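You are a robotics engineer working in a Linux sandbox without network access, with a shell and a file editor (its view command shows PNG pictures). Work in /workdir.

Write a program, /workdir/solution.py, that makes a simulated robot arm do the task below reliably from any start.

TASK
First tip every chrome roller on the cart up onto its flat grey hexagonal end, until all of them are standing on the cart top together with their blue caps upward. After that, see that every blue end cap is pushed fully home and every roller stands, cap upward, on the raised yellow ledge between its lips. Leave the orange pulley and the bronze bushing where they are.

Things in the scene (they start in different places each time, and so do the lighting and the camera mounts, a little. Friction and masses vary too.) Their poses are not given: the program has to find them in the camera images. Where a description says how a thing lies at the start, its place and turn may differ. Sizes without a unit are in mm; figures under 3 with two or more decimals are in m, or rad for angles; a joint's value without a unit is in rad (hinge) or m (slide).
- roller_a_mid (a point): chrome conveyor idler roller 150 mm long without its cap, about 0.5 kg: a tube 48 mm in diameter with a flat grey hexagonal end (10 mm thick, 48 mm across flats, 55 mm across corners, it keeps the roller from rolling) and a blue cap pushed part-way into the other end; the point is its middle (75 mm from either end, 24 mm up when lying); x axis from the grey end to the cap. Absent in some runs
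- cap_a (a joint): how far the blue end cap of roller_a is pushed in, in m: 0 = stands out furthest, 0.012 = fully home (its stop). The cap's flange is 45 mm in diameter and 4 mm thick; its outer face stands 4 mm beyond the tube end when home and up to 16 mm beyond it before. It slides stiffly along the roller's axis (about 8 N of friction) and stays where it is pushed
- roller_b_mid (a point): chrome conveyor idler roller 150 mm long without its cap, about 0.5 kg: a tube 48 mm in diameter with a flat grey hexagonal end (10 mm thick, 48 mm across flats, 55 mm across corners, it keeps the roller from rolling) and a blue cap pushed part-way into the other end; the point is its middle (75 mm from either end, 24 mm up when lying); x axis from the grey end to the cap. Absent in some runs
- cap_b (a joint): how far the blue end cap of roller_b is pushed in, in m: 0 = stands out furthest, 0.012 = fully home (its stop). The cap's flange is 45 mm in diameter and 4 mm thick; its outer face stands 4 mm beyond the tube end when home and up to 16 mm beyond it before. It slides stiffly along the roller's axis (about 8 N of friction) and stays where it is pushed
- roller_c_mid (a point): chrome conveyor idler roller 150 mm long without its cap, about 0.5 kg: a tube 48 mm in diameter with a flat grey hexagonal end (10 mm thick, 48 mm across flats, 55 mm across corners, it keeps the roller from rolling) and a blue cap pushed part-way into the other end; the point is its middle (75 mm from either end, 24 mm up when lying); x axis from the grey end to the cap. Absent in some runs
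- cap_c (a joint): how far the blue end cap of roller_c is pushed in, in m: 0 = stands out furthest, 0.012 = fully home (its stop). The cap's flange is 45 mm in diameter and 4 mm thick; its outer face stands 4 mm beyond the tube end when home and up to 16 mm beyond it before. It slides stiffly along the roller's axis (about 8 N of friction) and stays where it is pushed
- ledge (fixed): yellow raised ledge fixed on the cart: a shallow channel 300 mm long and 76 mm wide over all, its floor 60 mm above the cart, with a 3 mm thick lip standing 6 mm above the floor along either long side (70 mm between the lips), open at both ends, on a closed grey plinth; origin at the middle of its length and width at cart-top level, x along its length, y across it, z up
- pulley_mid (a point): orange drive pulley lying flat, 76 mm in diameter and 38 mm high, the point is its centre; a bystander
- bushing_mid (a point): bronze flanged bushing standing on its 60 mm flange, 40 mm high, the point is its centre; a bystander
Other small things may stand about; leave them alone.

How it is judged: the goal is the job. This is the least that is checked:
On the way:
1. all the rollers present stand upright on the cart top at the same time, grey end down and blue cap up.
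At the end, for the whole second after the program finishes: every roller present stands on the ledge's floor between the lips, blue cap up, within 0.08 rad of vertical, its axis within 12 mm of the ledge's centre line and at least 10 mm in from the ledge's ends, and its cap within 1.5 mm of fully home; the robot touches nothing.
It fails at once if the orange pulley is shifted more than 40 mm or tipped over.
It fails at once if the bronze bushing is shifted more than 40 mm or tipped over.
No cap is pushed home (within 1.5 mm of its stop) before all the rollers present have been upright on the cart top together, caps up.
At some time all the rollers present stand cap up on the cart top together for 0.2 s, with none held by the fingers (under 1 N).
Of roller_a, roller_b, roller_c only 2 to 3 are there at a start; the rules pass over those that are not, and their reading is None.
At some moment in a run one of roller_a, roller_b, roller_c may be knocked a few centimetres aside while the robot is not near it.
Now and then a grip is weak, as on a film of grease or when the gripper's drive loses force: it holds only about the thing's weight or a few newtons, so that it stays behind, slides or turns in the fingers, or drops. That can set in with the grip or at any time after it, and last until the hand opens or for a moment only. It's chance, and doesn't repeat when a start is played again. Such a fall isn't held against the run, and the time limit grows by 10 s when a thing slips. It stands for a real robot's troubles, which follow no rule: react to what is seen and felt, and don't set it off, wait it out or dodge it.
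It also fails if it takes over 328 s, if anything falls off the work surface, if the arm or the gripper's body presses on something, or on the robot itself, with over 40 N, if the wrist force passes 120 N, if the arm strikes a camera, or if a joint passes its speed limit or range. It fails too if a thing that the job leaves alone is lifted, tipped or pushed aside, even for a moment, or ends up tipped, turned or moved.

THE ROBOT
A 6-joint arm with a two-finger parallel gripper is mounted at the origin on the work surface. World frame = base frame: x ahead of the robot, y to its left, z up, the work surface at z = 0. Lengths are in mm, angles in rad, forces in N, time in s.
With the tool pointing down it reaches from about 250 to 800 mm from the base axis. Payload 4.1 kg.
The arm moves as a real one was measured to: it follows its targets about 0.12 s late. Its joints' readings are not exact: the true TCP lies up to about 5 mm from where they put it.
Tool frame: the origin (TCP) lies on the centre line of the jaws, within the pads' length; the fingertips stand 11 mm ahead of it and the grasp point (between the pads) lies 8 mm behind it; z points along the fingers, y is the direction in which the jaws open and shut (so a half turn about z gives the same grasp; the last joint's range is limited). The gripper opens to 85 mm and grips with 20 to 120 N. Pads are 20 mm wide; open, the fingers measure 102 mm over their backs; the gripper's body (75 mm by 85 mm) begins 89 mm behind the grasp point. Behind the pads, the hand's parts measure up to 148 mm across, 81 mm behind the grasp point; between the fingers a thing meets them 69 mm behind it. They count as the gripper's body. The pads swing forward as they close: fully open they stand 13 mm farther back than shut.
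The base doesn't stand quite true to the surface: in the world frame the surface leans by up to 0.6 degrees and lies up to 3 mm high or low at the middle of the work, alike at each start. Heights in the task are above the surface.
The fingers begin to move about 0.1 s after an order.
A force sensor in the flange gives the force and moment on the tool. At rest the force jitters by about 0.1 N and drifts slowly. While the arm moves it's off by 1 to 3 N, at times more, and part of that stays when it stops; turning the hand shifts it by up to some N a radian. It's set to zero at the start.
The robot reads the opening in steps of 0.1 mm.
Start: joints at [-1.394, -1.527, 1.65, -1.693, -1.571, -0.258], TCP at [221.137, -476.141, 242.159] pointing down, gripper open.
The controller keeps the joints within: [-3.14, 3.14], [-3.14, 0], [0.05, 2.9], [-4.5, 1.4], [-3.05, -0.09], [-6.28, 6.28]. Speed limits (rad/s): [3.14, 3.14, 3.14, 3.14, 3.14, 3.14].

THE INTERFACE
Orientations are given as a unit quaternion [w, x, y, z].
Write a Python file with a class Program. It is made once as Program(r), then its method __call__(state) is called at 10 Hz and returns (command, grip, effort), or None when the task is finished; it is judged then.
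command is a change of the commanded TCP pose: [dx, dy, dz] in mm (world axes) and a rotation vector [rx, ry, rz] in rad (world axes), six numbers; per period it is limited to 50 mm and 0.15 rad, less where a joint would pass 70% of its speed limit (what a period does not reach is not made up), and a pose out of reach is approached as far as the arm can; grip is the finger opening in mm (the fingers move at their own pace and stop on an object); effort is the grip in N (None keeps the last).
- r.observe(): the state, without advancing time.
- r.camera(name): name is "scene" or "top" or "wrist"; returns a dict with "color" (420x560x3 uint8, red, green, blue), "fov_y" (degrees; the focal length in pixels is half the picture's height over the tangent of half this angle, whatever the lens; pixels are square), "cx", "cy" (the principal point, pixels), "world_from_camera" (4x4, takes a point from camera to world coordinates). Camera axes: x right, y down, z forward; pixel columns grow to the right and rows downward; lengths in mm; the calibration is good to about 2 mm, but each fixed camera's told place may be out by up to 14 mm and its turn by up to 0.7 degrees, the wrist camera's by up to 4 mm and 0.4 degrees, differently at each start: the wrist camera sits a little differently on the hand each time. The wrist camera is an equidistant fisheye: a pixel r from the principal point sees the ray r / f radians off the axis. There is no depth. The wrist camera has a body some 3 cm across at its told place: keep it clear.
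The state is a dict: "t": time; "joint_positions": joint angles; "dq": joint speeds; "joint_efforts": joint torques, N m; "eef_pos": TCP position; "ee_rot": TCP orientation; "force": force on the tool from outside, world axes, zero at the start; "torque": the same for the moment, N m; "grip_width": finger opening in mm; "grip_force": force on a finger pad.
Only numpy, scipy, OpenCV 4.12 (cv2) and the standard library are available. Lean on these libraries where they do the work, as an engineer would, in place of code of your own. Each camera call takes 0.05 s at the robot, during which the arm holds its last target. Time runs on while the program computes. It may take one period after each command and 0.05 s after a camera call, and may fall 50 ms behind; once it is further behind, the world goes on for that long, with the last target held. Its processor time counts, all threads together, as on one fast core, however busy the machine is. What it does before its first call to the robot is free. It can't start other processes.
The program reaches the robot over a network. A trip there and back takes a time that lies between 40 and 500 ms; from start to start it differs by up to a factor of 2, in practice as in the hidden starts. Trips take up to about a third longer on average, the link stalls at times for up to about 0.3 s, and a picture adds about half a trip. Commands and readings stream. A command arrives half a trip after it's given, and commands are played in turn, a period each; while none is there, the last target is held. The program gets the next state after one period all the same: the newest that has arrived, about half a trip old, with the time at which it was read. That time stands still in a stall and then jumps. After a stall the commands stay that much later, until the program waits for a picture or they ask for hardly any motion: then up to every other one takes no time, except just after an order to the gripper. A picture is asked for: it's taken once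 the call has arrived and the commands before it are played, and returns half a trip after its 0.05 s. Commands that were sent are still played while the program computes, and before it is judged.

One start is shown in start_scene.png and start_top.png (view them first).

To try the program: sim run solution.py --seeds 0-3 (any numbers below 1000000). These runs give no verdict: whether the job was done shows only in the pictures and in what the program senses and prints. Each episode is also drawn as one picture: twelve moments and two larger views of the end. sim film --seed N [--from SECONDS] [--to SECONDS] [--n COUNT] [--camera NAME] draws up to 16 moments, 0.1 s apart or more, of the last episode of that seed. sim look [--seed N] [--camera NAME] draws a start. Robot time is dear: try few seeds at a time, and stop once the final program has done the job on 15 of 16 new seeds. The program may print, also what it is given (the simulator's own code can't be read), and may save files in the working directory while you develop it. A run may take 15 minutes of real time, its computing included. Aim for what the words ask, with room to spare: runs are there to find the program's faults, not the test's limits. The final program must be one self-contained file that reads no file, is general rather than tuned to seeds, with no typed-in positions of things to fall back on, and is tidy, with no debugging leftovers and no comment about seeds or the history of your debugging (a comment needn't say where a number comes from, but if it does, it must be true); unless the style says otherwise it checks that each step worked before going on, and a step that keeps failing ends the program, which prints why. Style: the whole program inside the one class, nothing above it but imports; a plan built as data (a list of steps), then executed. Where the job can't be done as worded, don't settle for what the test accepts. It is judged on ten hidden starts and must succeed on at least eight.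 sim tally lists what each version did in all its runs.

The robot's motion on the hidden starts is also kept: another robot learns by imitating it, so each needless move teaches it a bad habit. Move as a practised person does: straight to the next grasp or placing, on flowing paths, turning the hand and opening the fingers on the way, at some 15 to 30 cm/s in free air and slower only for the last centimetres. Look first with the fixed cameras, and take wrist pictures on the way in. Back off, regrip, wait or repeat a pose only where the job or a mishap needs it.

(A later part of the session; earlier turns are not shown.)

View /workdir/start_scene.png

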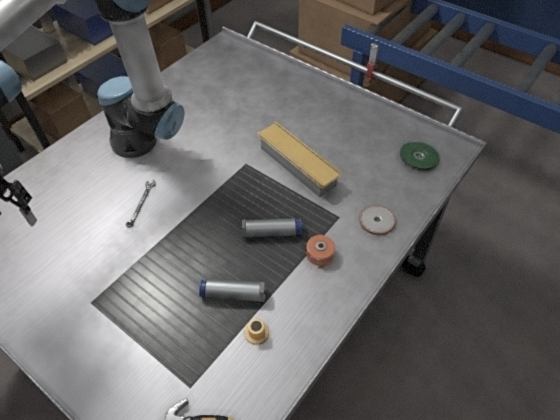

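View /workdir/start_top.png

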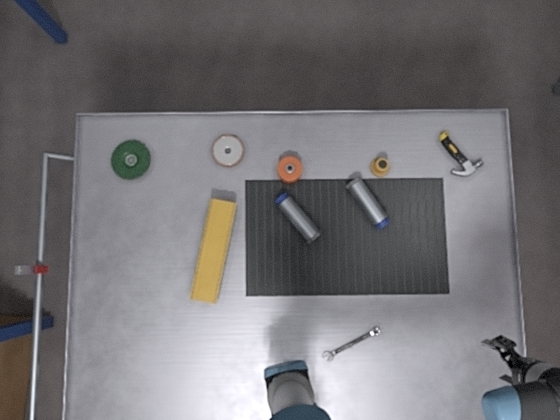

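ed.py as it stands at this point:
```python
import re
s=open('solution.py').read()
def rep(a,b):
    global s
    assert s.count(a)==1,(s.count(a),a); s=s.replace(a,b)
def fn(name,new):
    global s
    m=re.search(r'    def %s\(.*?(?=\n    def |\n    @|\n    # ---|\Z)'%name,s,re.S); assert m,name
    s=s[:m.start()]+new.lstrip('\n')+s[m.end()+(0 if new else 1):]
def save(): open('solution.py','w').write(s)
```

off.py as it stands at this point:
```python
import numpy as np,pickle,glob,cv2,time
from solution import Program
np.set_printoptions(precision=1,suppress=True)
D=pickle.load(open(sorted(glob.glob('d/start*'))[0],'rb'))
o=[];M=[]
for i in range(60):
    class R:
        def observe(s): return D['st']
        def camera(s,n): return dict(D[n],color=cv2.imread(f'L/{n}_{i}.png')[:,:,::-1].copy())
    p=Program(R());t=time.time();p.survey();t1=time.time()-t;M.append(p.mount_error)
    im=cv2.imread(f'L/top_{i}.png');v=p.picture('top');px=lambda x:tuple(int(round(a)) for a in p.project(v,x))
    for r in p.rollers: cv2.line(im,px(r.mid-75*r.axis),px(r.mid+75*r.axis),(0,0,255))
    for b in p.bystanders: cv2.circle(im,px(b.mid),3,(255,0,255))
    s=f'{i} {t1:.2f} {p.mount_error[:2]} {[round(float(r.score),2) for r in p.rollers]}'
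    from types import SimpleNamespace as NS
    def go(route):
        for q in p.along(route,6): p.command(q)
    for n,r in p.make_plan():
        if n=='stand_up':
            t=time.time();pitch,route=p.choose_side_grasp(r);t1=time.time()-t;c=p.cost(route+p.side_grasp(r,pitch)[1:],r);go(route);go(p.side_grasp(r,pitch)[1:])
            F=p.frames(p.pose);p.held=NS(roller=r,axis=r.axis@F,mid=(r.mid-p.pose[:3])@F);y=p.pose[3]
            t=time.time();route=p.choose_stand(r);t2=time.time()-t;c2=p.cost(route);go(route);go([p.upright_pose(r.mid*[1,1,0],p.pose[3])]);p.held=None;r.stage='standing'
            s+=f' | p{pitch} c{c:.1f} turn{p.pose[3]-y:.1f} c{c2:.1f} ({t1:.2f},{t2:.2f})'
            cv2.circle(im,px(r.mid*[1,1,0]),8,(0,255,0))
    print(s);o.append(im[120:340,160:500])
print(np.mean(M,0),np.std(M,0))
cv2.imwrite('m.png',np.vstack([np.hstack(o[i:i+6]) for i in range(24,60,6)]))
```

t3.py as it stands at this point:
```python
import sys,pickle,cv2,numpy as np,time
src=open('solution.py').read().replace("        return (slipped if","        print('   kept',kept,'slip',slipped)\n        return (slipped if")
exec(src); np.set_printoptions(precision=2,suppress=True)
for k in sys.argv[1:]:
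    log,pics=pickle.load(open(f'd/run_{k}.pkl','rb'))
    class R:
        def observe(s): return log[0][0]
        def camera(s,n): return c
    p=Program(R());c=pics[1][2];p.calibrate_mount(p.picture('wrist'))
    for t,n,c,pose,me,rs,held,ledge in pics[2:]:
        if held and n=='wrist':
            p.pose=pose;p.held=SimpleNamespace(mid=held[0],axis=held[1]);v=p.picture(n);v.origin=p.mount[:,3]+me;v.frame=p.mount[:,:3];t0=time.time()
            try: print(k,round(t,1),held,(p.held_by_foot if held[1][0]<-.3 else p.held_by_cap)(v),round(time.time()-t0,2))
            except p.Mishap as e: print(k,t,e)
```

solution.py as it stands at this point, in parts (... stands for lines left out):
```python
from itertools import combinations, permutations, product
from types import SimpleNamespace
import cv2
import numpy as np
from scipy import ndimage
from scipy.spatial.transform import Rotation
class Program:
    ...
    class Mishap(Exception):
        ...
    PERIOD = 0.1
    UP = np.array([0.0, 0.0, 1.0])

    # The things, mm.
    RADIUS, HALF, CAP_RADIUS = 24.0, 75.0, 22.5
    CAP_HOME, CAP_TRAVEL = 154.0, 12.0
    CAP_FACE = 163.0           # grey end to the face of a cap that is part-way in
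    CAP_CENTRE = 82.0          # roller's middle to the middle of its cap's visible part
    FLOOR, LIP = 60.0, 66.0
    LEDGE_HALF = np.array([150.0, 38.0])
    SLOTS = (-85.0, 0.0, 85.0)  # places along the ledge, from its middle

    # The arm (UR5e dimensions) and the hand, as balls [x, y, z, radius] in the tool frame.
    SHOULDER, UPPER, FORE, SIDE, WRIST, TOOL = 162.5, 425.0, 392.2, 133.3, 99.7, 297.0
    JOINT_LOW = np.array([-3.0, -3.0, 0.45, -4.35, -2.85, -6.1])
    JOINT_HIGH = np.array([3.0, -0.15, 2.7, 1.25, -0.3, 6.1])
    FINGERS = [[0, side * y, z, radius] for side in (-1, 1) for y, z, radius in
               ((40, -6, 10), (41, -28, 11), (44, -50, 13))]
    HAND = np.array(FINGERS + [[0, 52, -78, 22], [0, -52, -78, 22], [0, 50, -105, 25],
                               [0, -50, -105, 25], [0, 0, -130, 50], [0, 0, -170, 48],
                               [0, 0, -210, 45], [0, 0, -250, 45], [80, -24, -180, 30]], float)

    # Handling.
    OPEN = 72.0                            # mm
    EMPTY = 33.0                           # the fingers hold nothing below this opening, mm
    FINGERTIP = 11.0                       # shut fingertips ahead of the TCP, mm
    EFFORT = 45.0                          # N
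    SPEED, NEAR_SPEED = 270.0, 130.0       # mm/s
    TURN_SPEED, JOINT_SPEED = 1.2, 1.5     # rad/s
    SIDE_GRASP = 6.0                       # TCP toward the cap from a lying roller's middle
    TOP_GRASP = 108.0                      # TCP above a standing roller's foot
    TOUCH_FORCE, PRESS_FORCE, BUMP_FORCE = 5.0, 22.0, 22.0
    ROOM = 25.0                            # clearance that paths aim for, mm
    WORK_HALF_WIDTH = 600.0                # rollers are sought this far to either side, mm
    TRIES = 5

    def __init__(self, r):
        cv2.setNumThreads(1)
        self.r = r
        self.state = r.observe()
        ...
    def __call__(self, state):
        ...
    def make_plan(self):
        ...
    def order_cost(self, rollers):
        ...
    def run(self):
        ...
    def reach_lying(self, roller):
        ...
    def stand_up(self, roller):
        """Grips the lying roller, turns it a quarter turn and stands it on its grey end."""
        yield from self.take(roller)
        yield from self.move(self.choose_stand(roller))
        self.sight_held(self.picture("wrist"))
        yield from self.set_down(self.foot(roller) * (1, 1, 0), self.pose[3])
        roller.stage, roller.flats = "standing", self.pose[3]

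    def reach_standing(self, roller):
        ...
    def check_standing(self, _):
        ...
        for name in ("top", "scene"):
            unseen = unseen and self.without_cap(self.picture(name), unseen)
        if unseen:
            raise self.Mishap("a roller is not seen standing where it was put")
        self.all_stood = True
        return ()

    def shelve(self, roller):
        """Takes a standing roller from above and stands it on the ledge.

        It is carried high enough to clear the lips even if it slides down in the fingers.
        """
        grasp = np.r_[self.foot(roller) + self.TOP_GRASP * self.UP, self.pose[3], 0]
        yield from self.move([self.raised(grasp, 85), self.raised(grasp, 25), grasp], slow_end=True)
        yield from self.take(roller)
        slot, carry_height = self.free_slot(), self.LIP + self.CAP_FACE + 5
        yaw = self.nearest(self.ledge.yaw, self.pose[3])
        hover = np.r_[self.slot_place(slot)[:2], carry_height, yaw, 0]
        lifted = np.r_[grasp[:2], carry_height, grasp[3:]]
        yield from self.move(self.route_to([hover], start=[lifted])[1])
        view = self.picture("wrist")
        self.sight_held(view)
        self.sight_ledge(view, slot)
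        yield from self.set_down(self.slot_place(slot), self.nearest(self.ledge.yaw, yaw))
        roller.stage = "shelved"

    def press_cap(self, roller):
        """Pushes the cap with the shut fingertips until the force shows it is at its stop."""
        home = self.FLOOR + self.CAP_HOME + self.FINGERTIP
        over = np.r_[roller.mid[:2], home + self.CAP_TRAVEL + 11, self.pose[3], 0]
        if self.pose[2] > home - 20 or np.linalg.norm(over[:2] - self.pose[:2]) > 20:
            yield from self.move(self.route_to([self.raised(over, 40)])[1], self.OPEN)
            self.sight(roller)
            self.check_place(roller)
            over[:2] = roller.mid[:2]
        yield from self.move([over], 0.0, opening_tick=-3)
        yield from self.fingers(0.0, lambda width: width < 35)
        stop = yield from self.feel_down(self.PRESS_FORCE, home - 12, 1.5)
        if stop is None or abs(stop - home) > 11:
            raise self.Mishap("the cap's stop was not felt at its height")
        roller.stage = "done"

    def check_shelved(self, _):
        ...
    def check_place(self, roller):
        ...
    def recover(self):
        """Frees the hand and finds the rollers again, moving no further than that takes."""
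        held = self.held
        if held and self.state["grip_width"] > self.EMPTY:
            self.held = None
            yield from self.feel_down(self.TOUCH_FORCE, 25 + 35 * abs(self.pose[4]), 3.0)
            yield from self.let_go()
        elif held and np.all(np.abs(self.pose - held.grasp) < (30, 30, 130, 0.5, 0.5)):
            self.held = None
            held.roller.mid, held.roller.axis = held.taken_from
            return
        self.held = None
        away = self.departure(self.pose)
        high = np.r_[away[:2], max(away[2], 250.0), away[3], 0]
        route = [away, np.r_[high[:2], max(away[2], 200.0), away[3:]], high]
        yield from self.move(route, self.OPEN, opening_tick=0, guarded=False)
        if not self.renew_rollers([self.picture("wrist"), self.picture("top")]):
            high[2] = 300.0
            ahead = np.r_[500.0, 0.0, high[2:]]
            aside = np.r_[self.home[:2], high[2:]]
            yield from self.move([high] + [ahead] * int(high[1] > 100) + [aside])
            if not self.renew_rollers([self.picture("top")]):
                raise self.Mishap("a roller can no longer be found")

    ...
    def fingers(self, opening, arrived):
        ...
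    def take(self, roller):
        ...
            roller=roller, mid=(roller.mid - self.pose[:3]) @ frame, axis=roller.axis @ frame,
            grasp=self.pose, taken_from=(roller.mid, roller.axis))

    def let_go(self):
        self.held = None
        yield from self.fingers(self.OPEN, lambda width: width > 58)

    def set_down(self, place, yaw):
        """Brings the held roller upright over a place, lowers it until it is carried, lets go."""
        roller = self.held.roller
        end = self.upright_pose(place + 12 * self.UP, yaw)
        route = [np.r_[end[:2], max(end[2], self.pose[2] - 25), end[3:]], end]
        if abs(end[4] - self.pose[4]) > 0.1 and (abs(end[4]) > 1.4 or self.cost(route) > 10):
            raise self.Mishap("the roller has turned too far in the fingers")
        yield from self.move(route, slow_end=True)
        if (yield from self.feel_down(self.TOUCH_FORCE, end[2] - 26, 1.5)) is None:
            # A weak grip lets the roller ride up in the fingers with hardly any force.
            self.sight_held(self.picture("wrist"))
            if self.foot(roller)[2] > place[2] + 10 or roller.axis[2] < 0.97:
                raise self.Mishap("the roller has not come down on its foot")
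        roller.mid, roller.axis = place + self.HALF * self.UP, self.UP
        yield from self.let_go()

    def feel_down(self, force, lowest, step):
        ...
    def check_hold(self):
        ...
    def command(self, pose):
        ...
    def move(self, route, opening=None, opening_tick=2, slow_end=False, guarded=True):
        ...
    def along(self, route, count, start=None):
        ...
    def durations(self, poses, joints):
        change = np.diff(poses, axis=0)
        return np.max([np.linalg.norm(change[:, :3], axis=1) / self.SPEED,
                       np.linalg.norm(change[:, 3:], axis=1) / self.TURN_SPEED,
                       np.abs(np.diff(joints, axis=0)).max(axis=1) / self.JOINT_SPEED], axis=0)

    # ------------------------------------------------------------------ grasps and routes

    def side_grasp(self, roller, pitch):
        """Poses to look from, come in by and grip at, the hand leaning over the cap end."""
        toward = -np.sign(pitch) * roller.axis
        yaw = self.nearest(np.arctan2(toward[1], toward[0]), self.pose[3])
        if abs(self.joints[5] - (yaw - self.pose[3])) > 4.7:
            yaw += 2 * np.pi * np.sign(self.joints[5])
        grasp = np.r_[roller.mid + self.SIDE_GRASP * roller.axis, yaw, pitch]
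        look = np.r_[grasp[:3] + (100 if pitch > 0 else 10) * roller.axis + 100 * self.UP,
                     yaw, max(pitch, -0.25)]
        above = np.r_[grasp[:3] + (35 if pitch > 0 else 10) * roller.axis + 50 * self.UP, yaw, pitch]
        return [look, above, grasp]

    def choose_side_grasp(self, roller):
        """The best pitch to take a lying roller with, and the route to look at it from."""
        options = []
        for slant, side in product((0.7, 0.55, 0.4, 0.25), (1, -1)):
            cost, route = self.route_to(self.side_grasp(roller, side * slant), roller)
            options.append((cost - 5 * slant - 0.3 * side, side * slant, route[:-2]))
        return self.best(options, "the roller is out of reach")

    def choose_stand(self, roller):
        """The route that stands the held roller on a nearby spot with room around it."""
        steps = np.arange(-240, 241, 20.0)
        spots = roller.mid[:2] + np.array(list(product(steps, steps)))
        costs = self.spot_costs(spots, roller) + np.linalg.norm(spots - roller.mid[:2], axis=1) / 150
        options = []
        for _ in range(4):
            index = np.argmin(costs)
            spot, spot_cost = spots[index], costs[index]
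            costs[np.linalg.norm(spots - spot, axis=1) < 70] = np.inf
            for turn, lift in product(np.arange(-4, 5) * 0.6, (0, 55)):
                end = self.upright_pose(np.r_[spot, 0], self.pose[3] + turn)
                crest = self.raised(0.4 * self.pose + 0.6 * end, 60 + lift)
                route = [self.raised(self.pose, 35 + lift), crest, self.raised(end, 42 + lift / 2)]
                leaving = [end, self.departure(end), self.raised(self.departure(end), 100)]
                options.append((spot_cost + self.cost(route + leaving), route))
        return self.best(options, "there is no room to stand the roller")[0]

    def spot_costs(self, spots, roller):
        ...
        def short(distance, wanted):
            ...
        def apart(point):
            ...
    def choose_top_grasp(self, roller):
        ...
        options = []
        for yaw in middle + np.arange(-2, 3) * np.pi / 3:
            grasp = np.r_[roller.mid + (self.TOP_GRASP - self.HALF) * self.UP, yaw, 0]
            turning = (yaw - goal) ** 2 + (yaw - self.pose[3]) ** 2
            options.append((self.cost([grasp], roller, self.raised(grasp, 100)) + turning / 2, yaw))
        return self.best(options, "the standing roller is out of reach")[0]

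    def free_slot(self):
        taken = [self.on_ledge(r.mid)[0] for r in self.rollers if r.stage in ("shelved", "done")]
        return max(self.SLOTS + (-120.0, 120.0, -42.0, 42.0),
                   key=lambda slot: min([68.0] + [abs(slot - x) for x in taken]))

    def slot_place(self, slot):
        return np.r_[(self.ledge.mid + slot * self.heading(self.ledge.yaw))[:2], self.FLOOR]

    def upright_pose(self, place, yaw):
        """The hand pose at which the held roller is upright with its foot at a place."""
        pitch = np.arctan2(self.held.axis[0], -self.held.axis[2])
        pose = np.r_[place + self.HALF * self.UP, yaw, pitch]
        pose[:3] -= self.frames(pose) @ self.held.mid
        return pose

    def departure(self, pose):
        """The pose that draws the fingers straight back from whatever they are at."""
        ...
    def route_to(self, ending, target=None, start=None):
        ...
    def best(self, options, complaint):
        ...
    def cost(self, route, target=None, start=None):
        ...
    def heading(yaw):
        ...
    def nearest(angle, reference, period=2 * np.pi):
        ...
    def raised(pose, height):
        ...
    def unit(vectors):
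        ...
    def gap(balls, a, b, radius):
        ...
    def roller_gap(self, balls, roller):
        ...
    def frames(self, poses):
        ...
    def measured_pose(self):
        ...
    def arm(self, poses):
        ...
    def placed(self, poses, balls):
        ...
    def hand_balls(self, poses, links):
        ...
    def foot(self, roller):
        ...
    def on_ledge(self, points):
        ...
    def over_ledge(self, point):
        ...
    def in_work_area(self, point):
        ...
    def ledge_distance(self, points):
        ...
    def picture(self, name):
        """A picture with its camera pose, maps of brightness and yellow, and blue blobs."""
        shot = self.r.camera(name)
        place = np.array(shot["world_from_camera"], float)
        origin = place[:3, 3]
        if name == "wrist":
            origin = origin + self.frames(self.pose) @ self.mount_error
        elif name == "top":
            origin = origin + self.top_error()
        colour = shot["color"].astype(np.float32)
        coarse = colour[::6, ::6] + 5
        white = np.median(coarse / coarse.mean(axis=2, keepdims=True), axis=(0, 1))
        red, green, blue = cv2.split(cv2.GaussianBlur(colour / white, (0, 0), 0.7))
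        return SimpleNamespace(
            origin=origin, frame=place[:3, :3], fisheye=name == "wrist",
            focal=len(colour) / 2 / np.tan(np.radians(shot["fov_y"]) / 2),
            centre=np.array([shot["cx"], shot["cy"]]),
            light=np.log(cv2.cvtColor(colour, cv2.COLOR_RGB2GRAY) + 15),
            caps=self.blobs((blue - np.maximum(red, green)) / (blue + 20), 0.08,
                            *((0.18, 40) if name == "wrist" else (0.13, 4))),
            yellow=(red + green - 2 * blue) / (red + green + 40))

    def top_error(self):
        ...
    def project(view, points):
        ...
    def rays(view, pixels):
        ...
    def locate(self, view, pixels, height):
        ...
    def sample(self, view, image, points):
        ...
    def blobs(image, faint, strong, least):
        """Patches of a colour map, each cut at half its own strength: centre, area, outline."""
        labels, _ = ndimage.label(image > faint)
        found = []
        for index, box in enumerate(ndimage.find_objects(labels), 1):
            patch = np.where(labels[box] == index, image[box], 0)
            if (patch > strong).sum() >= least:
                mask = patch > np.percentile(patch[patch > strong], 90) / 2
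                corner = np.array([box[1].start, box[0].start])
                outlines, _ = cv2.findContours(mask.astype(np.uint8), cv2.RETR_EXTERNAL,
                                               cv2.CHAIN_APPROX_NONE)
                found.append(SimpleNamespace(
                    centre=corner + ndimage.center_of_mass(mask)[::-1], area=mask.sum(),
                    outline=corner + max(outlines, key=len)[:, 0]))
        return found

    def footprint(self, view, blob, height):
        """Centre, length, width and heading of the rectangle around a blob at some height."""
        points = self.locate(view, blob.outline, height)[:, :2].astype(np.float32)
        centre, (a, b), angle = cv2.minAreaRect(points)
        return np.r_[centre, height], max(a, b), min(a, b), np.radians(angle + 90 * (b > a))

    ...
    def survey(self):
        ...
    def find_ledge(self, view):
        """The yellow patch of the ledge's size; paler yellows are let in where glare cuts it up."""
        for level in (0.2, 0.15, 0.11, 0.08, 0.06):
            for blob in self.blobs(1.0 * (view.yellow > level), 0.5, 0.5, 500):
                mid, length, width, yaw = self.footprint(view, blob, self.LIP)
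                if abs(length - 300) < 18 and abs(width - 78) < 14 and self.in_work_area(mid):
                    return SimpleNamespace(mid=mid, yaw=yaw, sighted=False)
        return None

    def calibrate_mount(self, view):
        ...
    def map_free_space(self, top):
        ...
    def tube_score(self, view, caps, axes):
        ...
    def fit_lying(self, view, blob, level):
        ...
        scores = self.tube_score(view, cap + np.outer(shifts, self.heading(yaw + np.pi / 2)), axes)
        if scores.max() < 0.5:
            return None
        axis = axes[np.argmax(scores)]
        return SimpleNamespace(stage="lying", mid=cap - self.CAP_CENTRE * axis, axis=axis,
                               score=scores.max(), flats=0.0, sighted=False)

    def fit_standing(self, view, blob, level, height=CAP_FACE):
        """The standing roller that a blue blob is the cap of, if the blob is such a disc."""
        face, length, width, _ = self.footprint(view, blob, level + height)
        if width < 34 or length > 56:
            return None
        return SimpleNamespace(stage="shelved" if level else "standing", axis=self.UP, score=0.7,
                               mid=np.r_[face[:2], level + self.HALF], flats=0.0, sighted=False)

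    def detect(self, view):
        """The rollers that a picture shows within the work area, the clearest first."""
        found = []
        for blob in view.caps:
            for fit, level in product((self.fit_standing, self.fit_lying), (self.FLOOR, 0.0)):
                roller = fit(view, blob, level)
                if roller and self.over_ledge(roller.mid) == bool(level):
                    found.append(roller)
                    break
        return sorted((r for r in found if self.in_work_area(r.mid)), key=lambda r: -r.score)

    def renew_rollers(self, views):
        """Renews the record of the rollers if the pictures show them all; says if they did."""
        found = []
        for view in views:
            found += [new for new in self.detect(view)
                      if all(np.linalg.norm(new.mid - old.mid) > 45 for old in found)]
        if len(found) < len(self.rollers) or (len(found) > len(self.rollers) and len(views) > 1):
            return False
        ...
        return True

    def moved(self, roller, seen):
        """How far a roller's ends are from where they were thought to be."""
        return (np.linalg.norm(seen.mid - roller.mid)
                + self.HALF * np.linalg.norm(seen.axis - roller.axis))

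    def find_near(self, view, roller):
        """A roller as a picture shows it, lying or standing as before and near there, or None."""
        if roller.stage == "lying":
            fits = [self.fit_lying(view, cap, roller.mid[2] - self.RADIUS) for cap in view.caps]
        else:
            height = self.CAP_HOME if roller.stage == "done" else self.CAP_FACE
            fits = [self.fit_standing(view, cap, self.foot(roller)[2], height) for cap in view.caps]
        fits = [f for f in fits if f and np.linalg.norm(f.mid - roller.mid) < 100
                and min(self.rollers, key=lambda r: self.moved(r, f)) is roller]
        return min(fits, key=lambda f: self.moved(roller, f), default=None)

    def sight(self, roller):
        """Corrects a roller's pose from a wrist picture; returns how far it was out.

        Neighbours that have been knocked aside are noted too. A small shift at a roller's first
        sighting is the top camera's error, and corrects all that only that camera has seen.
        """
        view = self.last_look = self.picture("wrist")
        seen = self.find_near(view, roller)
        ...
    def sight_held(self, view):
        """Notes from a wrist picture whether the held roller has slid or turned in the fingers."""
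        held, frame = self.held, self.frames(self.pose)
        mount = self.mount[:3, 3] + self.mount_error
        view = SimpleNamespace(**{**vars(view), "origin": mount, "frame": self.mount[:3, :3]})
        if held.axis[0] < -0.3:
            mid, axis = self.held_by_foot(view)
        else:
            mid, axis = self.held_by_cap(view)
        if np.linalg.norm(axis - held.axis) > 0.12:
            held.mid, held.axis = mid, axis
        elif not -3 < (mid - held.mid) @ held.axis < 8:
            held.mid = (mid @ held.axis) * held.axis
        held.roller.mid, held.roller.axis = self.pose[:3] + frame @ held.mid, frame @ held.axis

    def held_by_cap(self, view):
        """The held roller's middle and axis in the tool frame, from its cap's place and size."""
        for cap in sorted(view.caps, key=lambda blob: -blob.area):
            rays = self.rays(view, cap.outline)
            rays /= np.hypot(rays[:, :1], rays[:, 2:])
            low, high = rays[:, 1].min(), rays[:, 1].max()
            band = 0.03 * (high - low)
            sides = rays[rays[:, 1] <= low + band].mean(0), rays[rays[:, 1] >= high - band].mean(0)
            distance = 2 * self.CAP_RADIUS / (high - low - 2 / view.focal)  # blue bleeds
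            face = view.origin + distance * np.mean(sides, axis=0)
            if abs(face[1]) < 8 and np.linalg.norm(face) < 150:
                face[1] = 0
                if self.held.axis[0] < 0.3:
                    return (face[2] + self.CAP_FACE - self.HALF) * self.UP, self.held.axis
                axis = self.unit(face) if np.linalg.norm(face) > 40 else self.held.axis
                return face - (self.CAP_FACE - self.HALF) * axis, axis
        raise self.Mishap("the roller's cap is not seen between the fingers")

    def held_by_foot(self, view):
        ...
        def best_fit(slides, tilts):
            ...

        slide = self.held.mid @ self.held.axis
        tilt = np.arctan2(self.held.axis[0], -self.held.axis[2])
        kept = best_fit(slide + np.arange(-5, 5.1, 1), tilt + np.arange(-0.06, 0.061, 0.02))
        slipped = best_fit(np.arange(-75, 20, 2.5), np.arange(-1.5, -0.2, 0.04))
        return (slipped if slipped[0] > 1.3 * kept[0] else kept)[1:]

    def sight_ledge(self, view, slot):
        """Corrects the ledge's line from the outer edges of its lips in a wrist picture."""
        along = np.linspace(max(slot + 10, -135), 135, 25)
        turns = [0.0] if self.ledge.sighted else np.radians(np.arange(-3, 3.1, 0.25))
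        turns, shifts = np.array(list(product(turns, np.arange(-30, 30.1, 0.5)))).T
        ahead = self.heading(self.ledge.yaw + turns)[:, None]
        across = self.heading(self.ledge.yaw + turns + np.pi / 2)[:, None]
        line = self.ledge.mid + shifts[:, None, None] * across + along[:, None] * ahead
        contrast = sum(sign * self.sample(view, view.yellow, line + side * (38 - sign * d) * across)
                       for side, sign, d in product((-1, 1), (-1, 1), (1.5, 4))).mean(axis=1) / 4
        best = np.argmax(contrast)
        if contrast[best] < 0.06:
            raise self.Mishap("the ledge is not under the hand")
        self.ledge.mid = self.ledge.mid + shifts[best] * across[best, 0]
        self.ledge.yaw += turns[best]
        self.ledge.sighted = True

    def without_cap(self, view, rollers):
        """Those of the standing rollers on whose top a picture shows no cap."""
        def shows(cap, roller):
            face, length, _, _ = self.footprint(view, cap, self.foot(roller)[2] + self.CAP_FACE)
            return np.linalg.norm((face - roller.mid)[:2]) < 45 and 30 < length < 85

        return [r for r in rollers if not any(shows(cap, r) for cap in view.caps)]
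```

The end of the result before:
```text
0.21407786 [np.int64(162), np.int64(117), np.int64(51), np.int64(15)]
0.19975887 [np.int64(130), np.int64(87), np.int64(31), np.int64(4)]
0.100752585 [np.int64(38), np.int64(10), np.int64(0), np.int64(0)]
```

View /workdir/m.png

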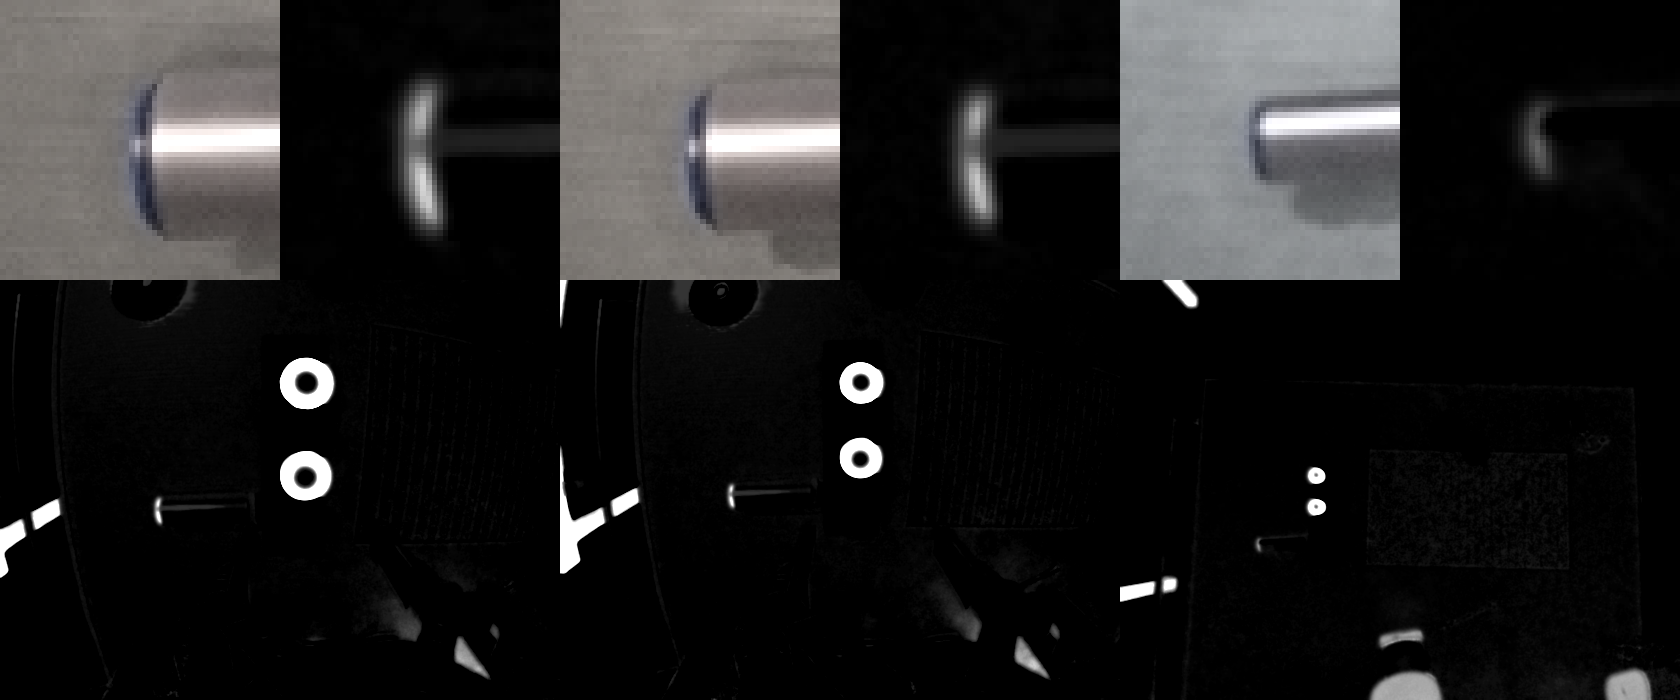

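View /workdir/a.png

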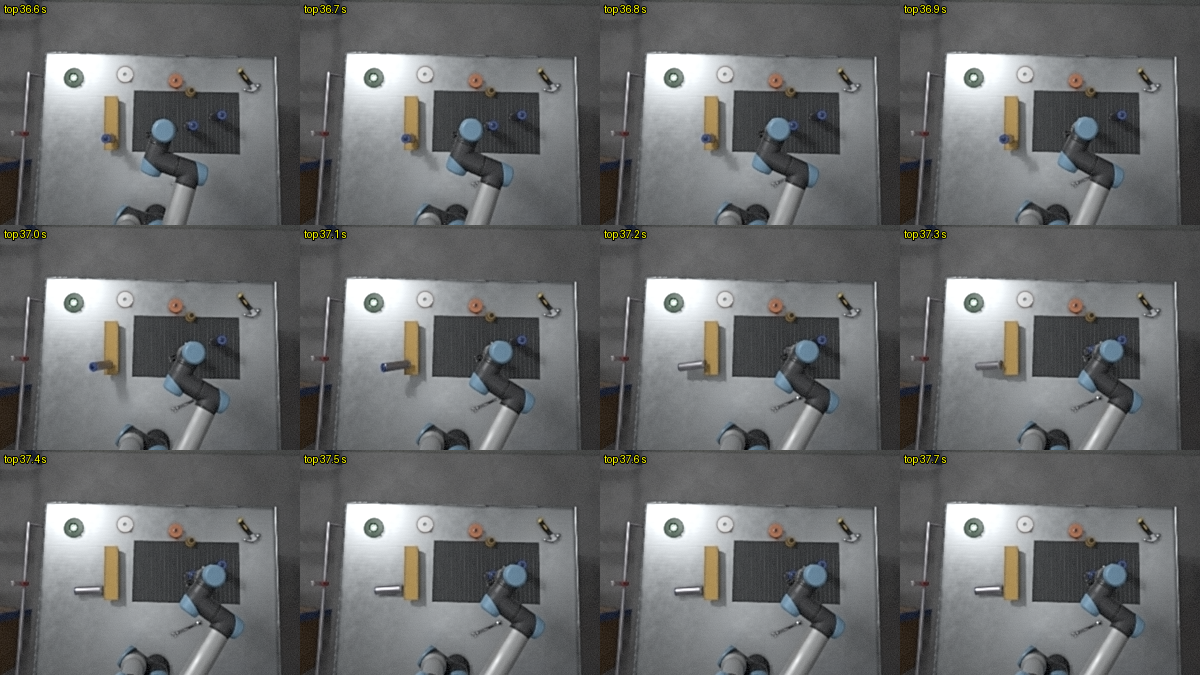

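```bash
cd /workdir; cat > e3.py <<'E'
from ed import *
rep("    CAP_CENTRE = 82.0          # roller's middle to the middle of its cap's visible part\n","")
rep("    SLOTS = (-85.0, 0.0, 85.0)  # places along the ledge, from its middle\n","    SPACING = 85.0             # between rollers on the ledge\n")
rep("WORK_HALF_WIDTH = 600.0","WORK_HALF_WIDTH = 660.0")
fn("shelve",'''
    def shelve(self, roller):
        """Takes a standing roller from above and stands it on the ledge.

        It is carried high enough to clear the lips even if it slides down in the fingers. The
        ledge is looked at from beside it, in case a roller on it has been knocked.
        """
        grasp = np.r_[self.foot(roller) + self.TOP_GRASP * self.UP, self.pose[3], 0]
        yield from self.move([self.raised(grasp, 85), self.raised(grasp, 25), grasp], slow_end=True)
        yield from self.take(roller)
        lifted = np.r_[grasp[:2], self.LIP + self.CAP_FACE + 3, grasp[3:]]
        yaw = self.nearest(self.ledge.yaw, self.pose[3])
        aside = 80 * np.sign(self.on_ledge(roller.mid)[1]) * self.heading(yaw + np.pi / 2)
        slot = self.free_slot()
        hover = np.r_[(self.slot_place(slot) + aside)[:2], lifted[2], yaw, 0]
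        yield from self.move(self.route_to([hover], start=[lifted])[1])
        view = self.picture("wrist")
        self.sight_held(view)
        self.sight_ledge(view, slot)
        self.sight_shelved(view, slot)
        hover[:2] = (self.slot_place(self.free_slot()) + aside)[:2]
        if abs(self.free_slot() - slot) > 12:
            yield from self.move([hover])
        yield from self.set_down(self.slot_place(self.free_slot()),
                                 self.nearest(self.ledge.yaw, yaw), 13)
        roller.stage, roller.flats = "shelved", yaw + np.pi / 2
''')
rep("(1, 1, 0), self.pose[3])","(1, 1, 0), self.pose[3], 10)")
rep("def set_down(self, place, yaw):","def set_down(self, place, yaw, doubt):")
rep('''"""Brings the held roller upright over a place, lowers it until it is carried, lets go."""''','''"""Stands the held roller on a place, feeling its way over the last doubt mm."""''')
rep("place + 12 * self.UP","place + doubt * self.UP")
rep("end[2] - 26","end[2] - 32")
rep("max(end[2], self.pose[2] - 25)","max(end[2] + 15, self.pose[2] - 25)")
rep("not -3 < (mid","not -6 < (mid")
rep('''        roller.stage = "done"\n''','''        roller.stage, roller.length = "done", self.CAP_HOME\n''')
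fn("free_slot",'''
    def free_slot(self):
        """The place along the ledge for the next roller: the row grows away from the camera."""
        slots = np.arange(-120.0, 121.0)
        room = np.full(len(slots), self.SPACING - 5)
        for roller in self.shelved():
            room = np.minimum(room, np.abs(slots - self.on_ledge(roller.mid)[0]))
        return slots[np.argmax(room - np.abs(slots - self.SPACING) / 20)]

    def shelved(self):
        return [r for r in self.rollers if r.stage in ("shelved", "done")]
''')
fn("sight_ledge",'''
    def sight_ledge(self, view, slot):
        """Corrects the ledge's pose from its lips' outer edges and its end in a wrist picture."""
        along = np.linspace(max(slot - 90, -125), 125, 25)
        turns, shifts = np.array(list(product(np.radians(np.arange(-2, 2.1, 0.25)),
                                              np.arange(-32, 32.1, 0.5)))).T
        ahead = self.heading(self.ledge.yaw + turns)[:, None]
        across = self.heading(self.ledge.yaw + turns + np.pi / 2)[:, None]
        line = self.ledge.mid + shifts[:, None, None] * across + along[:, None] * ahead
        contrast = sum(sign * self.sample(view, view.yellow, line + side * (38 - sign * d) * across)
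                       for side, sign, d in product((-1, 1), (-1, 1), (1.5, 4))).mean(axis=1) / 4
        best = np.argmax(contrast)
        if contrast[best] < 0.04:
            raise self.Mishap("the ledge is not seen beside the hand")
        self.ledge.mid = self.ledge.mid + shifts[best] * across[best, 0]
        self.ledge.yaw += turns[best]
        if not self.ledge.sighted:
            shifts = np.arange(-30.0, 31.0)
            drop = self.floor_yellow(view, shifts + 147) - self.floor_yellow(view, shifts + 153)
            self.ledge.mid += shifts[np.argmax(drop)] * ahead[best, 0]
            self.ledge.sighted = True

    def floor_yellow(self, view, places):
        return self.sample(view, view.yellow, np.array([self.slot_place(x) for x in places]))

    def sight_shelved(self, view, slot):
        """Notes where the shelved rollers are now. One that is gone is sought at the end."""
        for roller in self.shelved():
            seen = self.find_near(view, roller)
            if seen:
                roller.mid = seen.mid
            elif np.mean(self.floor_yellow(view, slot + np.arange(-30, 31, 3)) < 0.1) > 0.2:
                raise self.Mishap("a fallen roller lies in the way on the ledge")
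''')
# faint caps
rep('''        return SimpleNamespace(
            origin=origin,''','''        blueness = (blue - np.maximum(red, green)) / (blue + 20)
        return SimpleNamespace(
            origin=origin,''')
rep("""            caps=self.blobs((blue - np.maximum(red, green)) / (blue + 20), 0.08,
                            *((0.18, 40) if name == "wrist" else (0.13, 4))),
""","""            blue=blueness, caps=self.blobs(blueness, 0.08, 0.13, 40 if name == "wrist" else 4),
""")
rep("with its camera pose, maps of brightness and yellow, and blue blobs","as its camera's pose, maps of brightness, blue and yellow, and blue blobs")
rep("""                found.append(SimpleNamespace(
                    centre=corner + ndimage.center_of_mass(mask)[::-1], area=mask.sum(),
                    outline=corner + max(outlines, key=len)[:, 0]))""","""                outline = np.vstack([o for o in outlines if 2 * len(o) > max(map(len, outlines))])
                found.append(SimpleNamespace(centre=corner + ndimage.center_of_mass(mask)[::-1],
                                             area=mask.sum(), outline=corner + outline[:, 0]))""")
rep("    def footprint(self",'''    def faint_caps(self, view):
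        """Further thin, pale blue blobs: all that shows of a lying roller's cap once it is home."""
        size = 15 if view.fisheye else 9
        ground = cv2.medianBlur(np.clip(128 + 400 * view.blue, 0, 255).astype(np.uint8), 2 * size + 1)
        thin = view.blue - np.maximum((ground - 128.0) / 400, -0.02)
        return [blob for blob in self.blobs(thin, 0.035, 0.055, size - 4)
                if all(np.linalg.norm(blob.centre - cap.centre) > size for cap in view.caps)]

    def footprint(self''')
fn("fit_lying",'''
    def resting_axes(self, cap, yaws):
        """For each heading, the axis of a roller that lies flat, or with its foot on the ledge."""
        behind = np.arange(40.0, 138.0, 4.0)
        level = self.heading(yaws)
        blocked = self.ledge_distance(cap - behind[:, None] * level[:, None]) == 0
        slope = (blocked.any(axis=1) * np.arctan2(self.LIP, behind[blocked.argmax(axis=1)] - 10))
        return np.cos(slope)[:, None] * level - np.outer(np.sin(slope), self.UP)

    def fit_lying(self, view, blob, level, length=CAP_FACE):
        """The lying roller that a blue blob is the cap of, if there is a tube behind it."""
        cap = self.locate(view, blob.centre, level + self.RADIUS + 6) - 6 * self.UP
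        fingers = self.placed(self.pose[None], np.array(self.FINGERS + self.KNUCKLES))
        if (not 20 < self.footprint(view, blob, cap[2])[1] < 72 or not self.in_work_area(cap)
                or self.gap(fingers, view.origin, cap, 0)[0] < 2):
            return None
        yaws = np.radians(np.arange(0, 360, 3.0))
        scores = self.tube_score(view, np.tile(cap, (len(yaws), 1)), self.resting_axes(cap, yaws))
        yaw = yaws[np.argmax(scores)]
        turns, shifts = np.array(list(product(np.radians(np.arange(-4, 4.1, 0.5)), (-3, 0, 3)))).T
        axes = self.resting_axes(cap, yaw + turns)
        scores = self.tube_score(view, cap + np.outer(shifts, self.heading(yaw + np.pi / 2)), axes)
        if scores.max() < 0.5:
            return None
        axis = axes[np.argmax(scores)]
        return self.record("lying", cap - length / 2 * axis, axis, scores.max())
''')
fn("fit_standing",'''
    def fit_standing(self, view, blob, level, length=CAP_FACE):
        """The standing roller that a blue blob is the cap of, if the blob is such a disc."""
        face, longest, shortest, _ = self.footprint(view, blob, level + length)
        if shortest < 34 or longest > 56 or not self.in_work_area(face):
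            return None
        return self.record("shelved" if level else "standing",
                           np.r_[face[:2], level + self.HALF], self.UP, 0.7)

    def record(self, stage, mid, axis, score):
        """A roller; its stage goes from lying through standing and shelved to done."""
        return SimpleNamespace(stage=stage, mid=mid, axis=axis, score=score,
                               length=self.CAP_FACE, flats=0.0, sighted=False)
''')
fn("detect",'''
    def detect(self, view):
        """The rollers whose caps a picture shows plainly, the clearest first."""
        found = []
        for blob in view.caps:
            if not view.fisheye and not self.in_work_area(self.locate(view, blob.centre, 60.0)):
                continue
            for fit, level in product((self.fit_standing, self.fit_lying), (self.FLOOR, 0.0)):
                roller = fit(view, blob, level)
                if roller and self.over_ledge(roller.mid) == bool(level):
                    found.append(roller)
                    break
        return sorted(found, key=lambda r: -r.score)
''')
rep('''        found = []
        for view in views:
            found += [new for new in self.detect(view)
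                      if all(np.linalg.norm(new.mid - old.mid) > 45 for old in found)]
        if len(found) < len(self.rollers) or (len(found) > len(self.rollers) and len(views) > 1):
            return False
''','''        found = []

        def add(rollers):
            for new in rollers:
                if all(np.linalg.norm(new.mid - old.mid) > 45 for old in found):
                    found.append(new)

        for view in views:
            add(self.detect(view))
        if len(found) < len(self.rollers):
            faint = [(self.fit_lying(view, blob, level), level) for view in views
                     for blob in self.faint_caps(view) for level in (0.0, self.FLOOR)]
            add(sorted((r for r, level in faint if r and r.score > 0.62
                        and self.over_ledge(r.mid) == bool(level)), key=lambda r: -r.score))
        if len(found) < len(self.rollers):
            return False
''')
fn("find_near",'''
    def find_near(self, view, roller):
        """A roller as a picture shows it, lying or standing as before and near there, or None."""
        fit, caps = self.fit_standing, view.caps
        if roller.stage == "lying":
            fit, caps = self.fit_lying, caps + (self.faint_caps(view) if self.all_stood else [])
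        cap_end = roller.mid + self.HALF * roller.axis
        level = self.FLOOR * (min(cap_end[2], self.foot(roller)[2]) > 45)
        fits = [fit(view, cap, level, roller.length) for cap in caps
                if np.linalg.norm(self.locate(view, cap.centre, cap_end[2]) - cap_end) < 130]
        fits = [f for f in fits if f and np.linalg.norm(f.mid - roller.mid) < 100
                and min(self.rollers, key=lambda r: self.moved(r, f)) is roller]
        return min(fits, key=lambda f: self.moved(roller, f) - 200 * f.score, default=None)
''')
rep("""    HAND = np.array(FINGERS + [[0, 52, -78, 22], [0, -52, -78, 22], [0, 50, -105, 25],
                               [0, -50, -105, 25], [0, 0, -130, 50], [0, 0, -170, 48],
                               [0, 0, -210, 45], [0, 0, -250, 45], [80, -24, -180, 30]], float)
""","""    KNUCKLES = [[0, 52, -78, 22], [0, -52, -78, 22], [0, 50, -105, 25], [0, -50, -105, 25]]
    BODY = [[0, 0, -130, 50], [0, 0, -170, 48], [0, 0, -210, 45], [0, 0, -250, 45]]
    CAMERA = [[80, -24, -180, 30]]
    HAND = np.array(FINGERS + KNUCKLES + BODY + CAMERA, float)
""")
rep("""                if self.held.axis[0] < 0.3:
                    return (face[2] + self.CAP_FACE - self.HALF) * self.UP, self.held.axis""","""                to_face = self.held.roller.length - self.HALF
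                if self.held.grasp[4] == 0:
                    return (face[2] + to_face) * self.UP, self.held.axis""")
rep("face - (self.CAP_FACE - self.HALF) * axis, axis","face - to_face * axis, axis")
rep("if held.axis[0] < -0.3:","if held.grasp[4] > 0:")
# leaning
fn("side_grasp",'''
    def side_grasp(self, roller, pitch):
        """Poses to look from, come in by and grip at, the hand leaning over the cap end."""
        back = self.unit(roller.axis * (1, 1, 0))
        yaw = self.nearest(np.arctan2(back[1], back[0]) + np.pi * (pitch > 0), self.pose[3])
        if abs(self.joints[5] - (yaw - self.pose[3])) > 4.2:
            yaw += 2 * np.pi * np.sign(self.joints[5])
        grasp = np.r_[roller.mid + self.SIDE_GRASP * roller.axis, yaw, pitch]
        look = grasp[:3] + (100 if pitch > 0 else 10) * back + 100 * self.UP
        above = grasp[:3] + (35 if pitch > 0 else 10) * back + 50 * self.UP
        return [np.r_[look, yaw, np.clip(pitch, -0.25, 0.7)], np.r_[above, yaw, pitch], grasp]
''')
rep("product((0.7, 0.55, 0.4, 0.25), (1, -1))","product(np.linspace(0.7 - np.arcsin(roller.axis[2]), 0.25, 4), (1, -1))")
rep("""        yield from self.move(self.choose_stand(roller))
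""","""        if self.held.axis[2] > -0.2:
            pull = 90 * roller.axis[:2]
            levelling = -np.sign(self.pose[4]) * np.arcsin(-roller.axis[2])
            yield from self.move([self.pose + np.r_[pull, 10, 0, 0],
                                  self.pose + np.r_[1.3 * pull, 0, 0, levelling]])
            raise self.Mishap("the roller leant on the ledge and must be laid flat first")
        yield from self.move(self.choose_stand(roller))
""")
rep("np.arange(-240, 241, 20.0)","np.arange(-300, 301, 20.0)")
rep("""            yield from self.feel_down(self.TOUCH_FORCE, 25 + 35 * abs(self.pose[4]), 3.0)""","""            yield from self.feel_down(self.TOUCH_FORCE, 20 + 35 * held.roller.axis[2], 2.5)""")
rep("""        away = self.departure(self.pose)
        high""","""        away = self.departure(self.pose) if self.pose[2] < 260 else self.pose
        high""")
save()
E
python3 e3.py; cat > t5.py <<'E'
import sys,pickle,numpy as np,time
from solution import *
np.set_printoptions(precision=1,suppress=True)
k,t0,t1=sys.argv[1].split(':')
log,pics=pickle.load(open(f'd/run_{k}.pkl','rb'))
class R:
    def observe(s): return log[0][0]
    def camera(s,n): return c
p=Program(R())
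for t,n,c,pose,me,rs,held,ledge in pics[2:]:
    if float(t0)<=t<=float(t1):
        p.pose=pose;p.mount_error=me;p.ledge=SimpleNamespace(mid=ledge[0],yaw=ledge[1]);v=p.picture(n);T=time.time()
        f=p.faint_caps(v)
        print(round(t,1),n,[(r.stage,r.mid,round(float(r.score),2)) for r in p.detect(v)],'FAINT',len(f),[(r.mid,r.axis,round(float(r.score),2)) for r in [p.fit_lying(v,b,0) for b in f] if r],round(time.time()-T,2))
E
python3 t5.py 5719:0:70;python3 t5.py 4509:0:70; python3 off.py | awk -F'[][]' '{n=split($4,a,",");printf "%d ",n}'
```

```text
2.8 wrist [('lying', array([ 518. , -172.9,   24. ]), 1.17), ('lying', array([ 592.5, -280. ,   24. ]), 1.09)] FAINT 1 [] 0.04
6.5 wrist [] FAINT 21 [(array([ 508.1, -163. ,   24. ]), array([-0.6, -0.8,  0. ]), 0.77)] 0.02
9.9 wrist [('lying', array([ 512.6, -175.1,   24. ]), 0.76)] FAINT 5 [] 0.03
13.5 wrist [('lying', array([507.9, 138.1,  24. ]), 0.54)] FAINT 3 [] 0.04
18.6 wrist [('lying', array([595.5,  66.7,  24. ]), 0.91)] FAINT 5 [(array([593.2,  95.2,  24. ]), array([-0.2, -1. ,  0. ]), 0.61)] 0.03
22.2 wrist [] FAINT 8 [] 0.01
26.5 wrist [('standing', array([594.8,  67.1,  75. ]), 0.7)] FAINT 1 [] 0.01
26.5 top [('standing', array([ 569.4, -330. ,   75. ]), 0.7)] FAINT 9 [] 0.04
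30.0 wrist [] FAINT 4 [] 0.02
37.3 wrist [('standing', array([ 513.1, -176.1,   75. ]), 0.7), ('standing', array([ 570.7, -320.1,   75. ]), 0.7)] FAINT 3 [] 0.01
41.4 wrist [('lying', array([422. , 396.3,  24. ]), 0.99)] FAINT 6 [] 0.03
48.7 wrist [('standing', array([ 571.6, -322.6,   75. ]), 0.7)] FAINT 3 [] 0.01
53.3 wrist [] FAINT 7 [(array([368.4, 134.7,  24. ]), array([0., 1., 0.]), 0.54)] 0.04
59.0 wrist [('lying', array([423.2, 393.5,  24. ]), 0.93), ('shelved', array([607.2, 266.4, 135. ]), 0.7), ('shelved', array([526.6, 262.6, 135. ]), 0.7)] FAINT 5 [] 0.03
59.9 wrist [('shelved', array([607.8, 265.9, 135. ]), 0.7), ('shelved', array([526.3, 262.5, 135. ]), 0.7)] FAINT 8 [(array([424.6, 392.6,  24. ]), array([-0.1,  1. ,  0. ]), 0.88)] 0.02
59.9 top [('shelved', array([603.1, 255.1, 135. ]), 0.7)] FAINT 6 [] 0.02
63.9 top [('shelved', array([603.1, 255.1, 135. ]), 0.7), ('shelved', array([522.3, 250.4, 135. ]), 0.7)] FAINT 6 [(array([420.1, 379.8,  24. ]), array([-0.1,  1. ,  0. ]), 0.94)] 0.01
2.3 wrist [('lying', array([ 546.2, -316.7,   24. ]), 0.97)] FAINT 2 [] 0.05
6.2 wrist [] FAINT 16 [] 0.02
11.6 wrist [('lying', array([ 480.5, -147. ,   24. ]), 0.92)] FAINT 2 [] 0.03
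15.3 wrist [] FAINT 15 [] 0.01
21.0 wrist [('lying', array([530.7, 135.6,  24. ]), 0.87)] FAINT 1 [] 0.03
24.8 wrist [] FAINT 11 [(array([353.7, 591.4,  24. ]), array([-1. ,  0.1,  0. ]), 0.83)] 0.05
29.0 wrist [('standing', array([ 484.9, -144.5,   75. ]), 0.7), ('standing', array([529.3, 133. ,  75. ]), 0.7)] FAINT 3 [] 0.01
29.0 top [('standing', array([ 558.1, -315.6,   75. ]), 0.7), ('standing', array([ 491.1, -143.5,   75. ]), 0.7)] FAINT 7 [] 0.04
32.9 wrist [] FAINT 5 [(array([717.8, 453.9,  24. ]), array([-0.6, -0.8,  0. ]), 0.52)] 0.02
40.9 wrist [('standing', array([ 480.3, -149. ,   75. ]), 0.7)] FAINT 1 [] 0.01
45.5 wrist [] FAINT 6 [] 0.02
53.9 wrist [('standing', array([ 546.5, -319.5,   75. ]), 0.7)] FAINT 1 [] 0.01
59.2 wrist [] FAINT 11 [] 0.04
65.1 wrist [('shelved', array([394.8, 427.2, 135. ]), 0.7), ('shelved', array([478.3, 410.1, 135. ]), 0.7), ('shelved', array([538.6, 404.4, 135. ]), 0.7)] FAINT 5 [] 0.01
3 2 3 3 3 2 2 3 3 3 3 3 3 3 3 2 3 3 3 2 2 2 2 3 3 3 3 3 3 2 3 2 2 2 2 2 2 3 2 3 3 2 2 2 3 2 2 3 3 2 3 2 2 3 3 3 2 3 3 3 1
```

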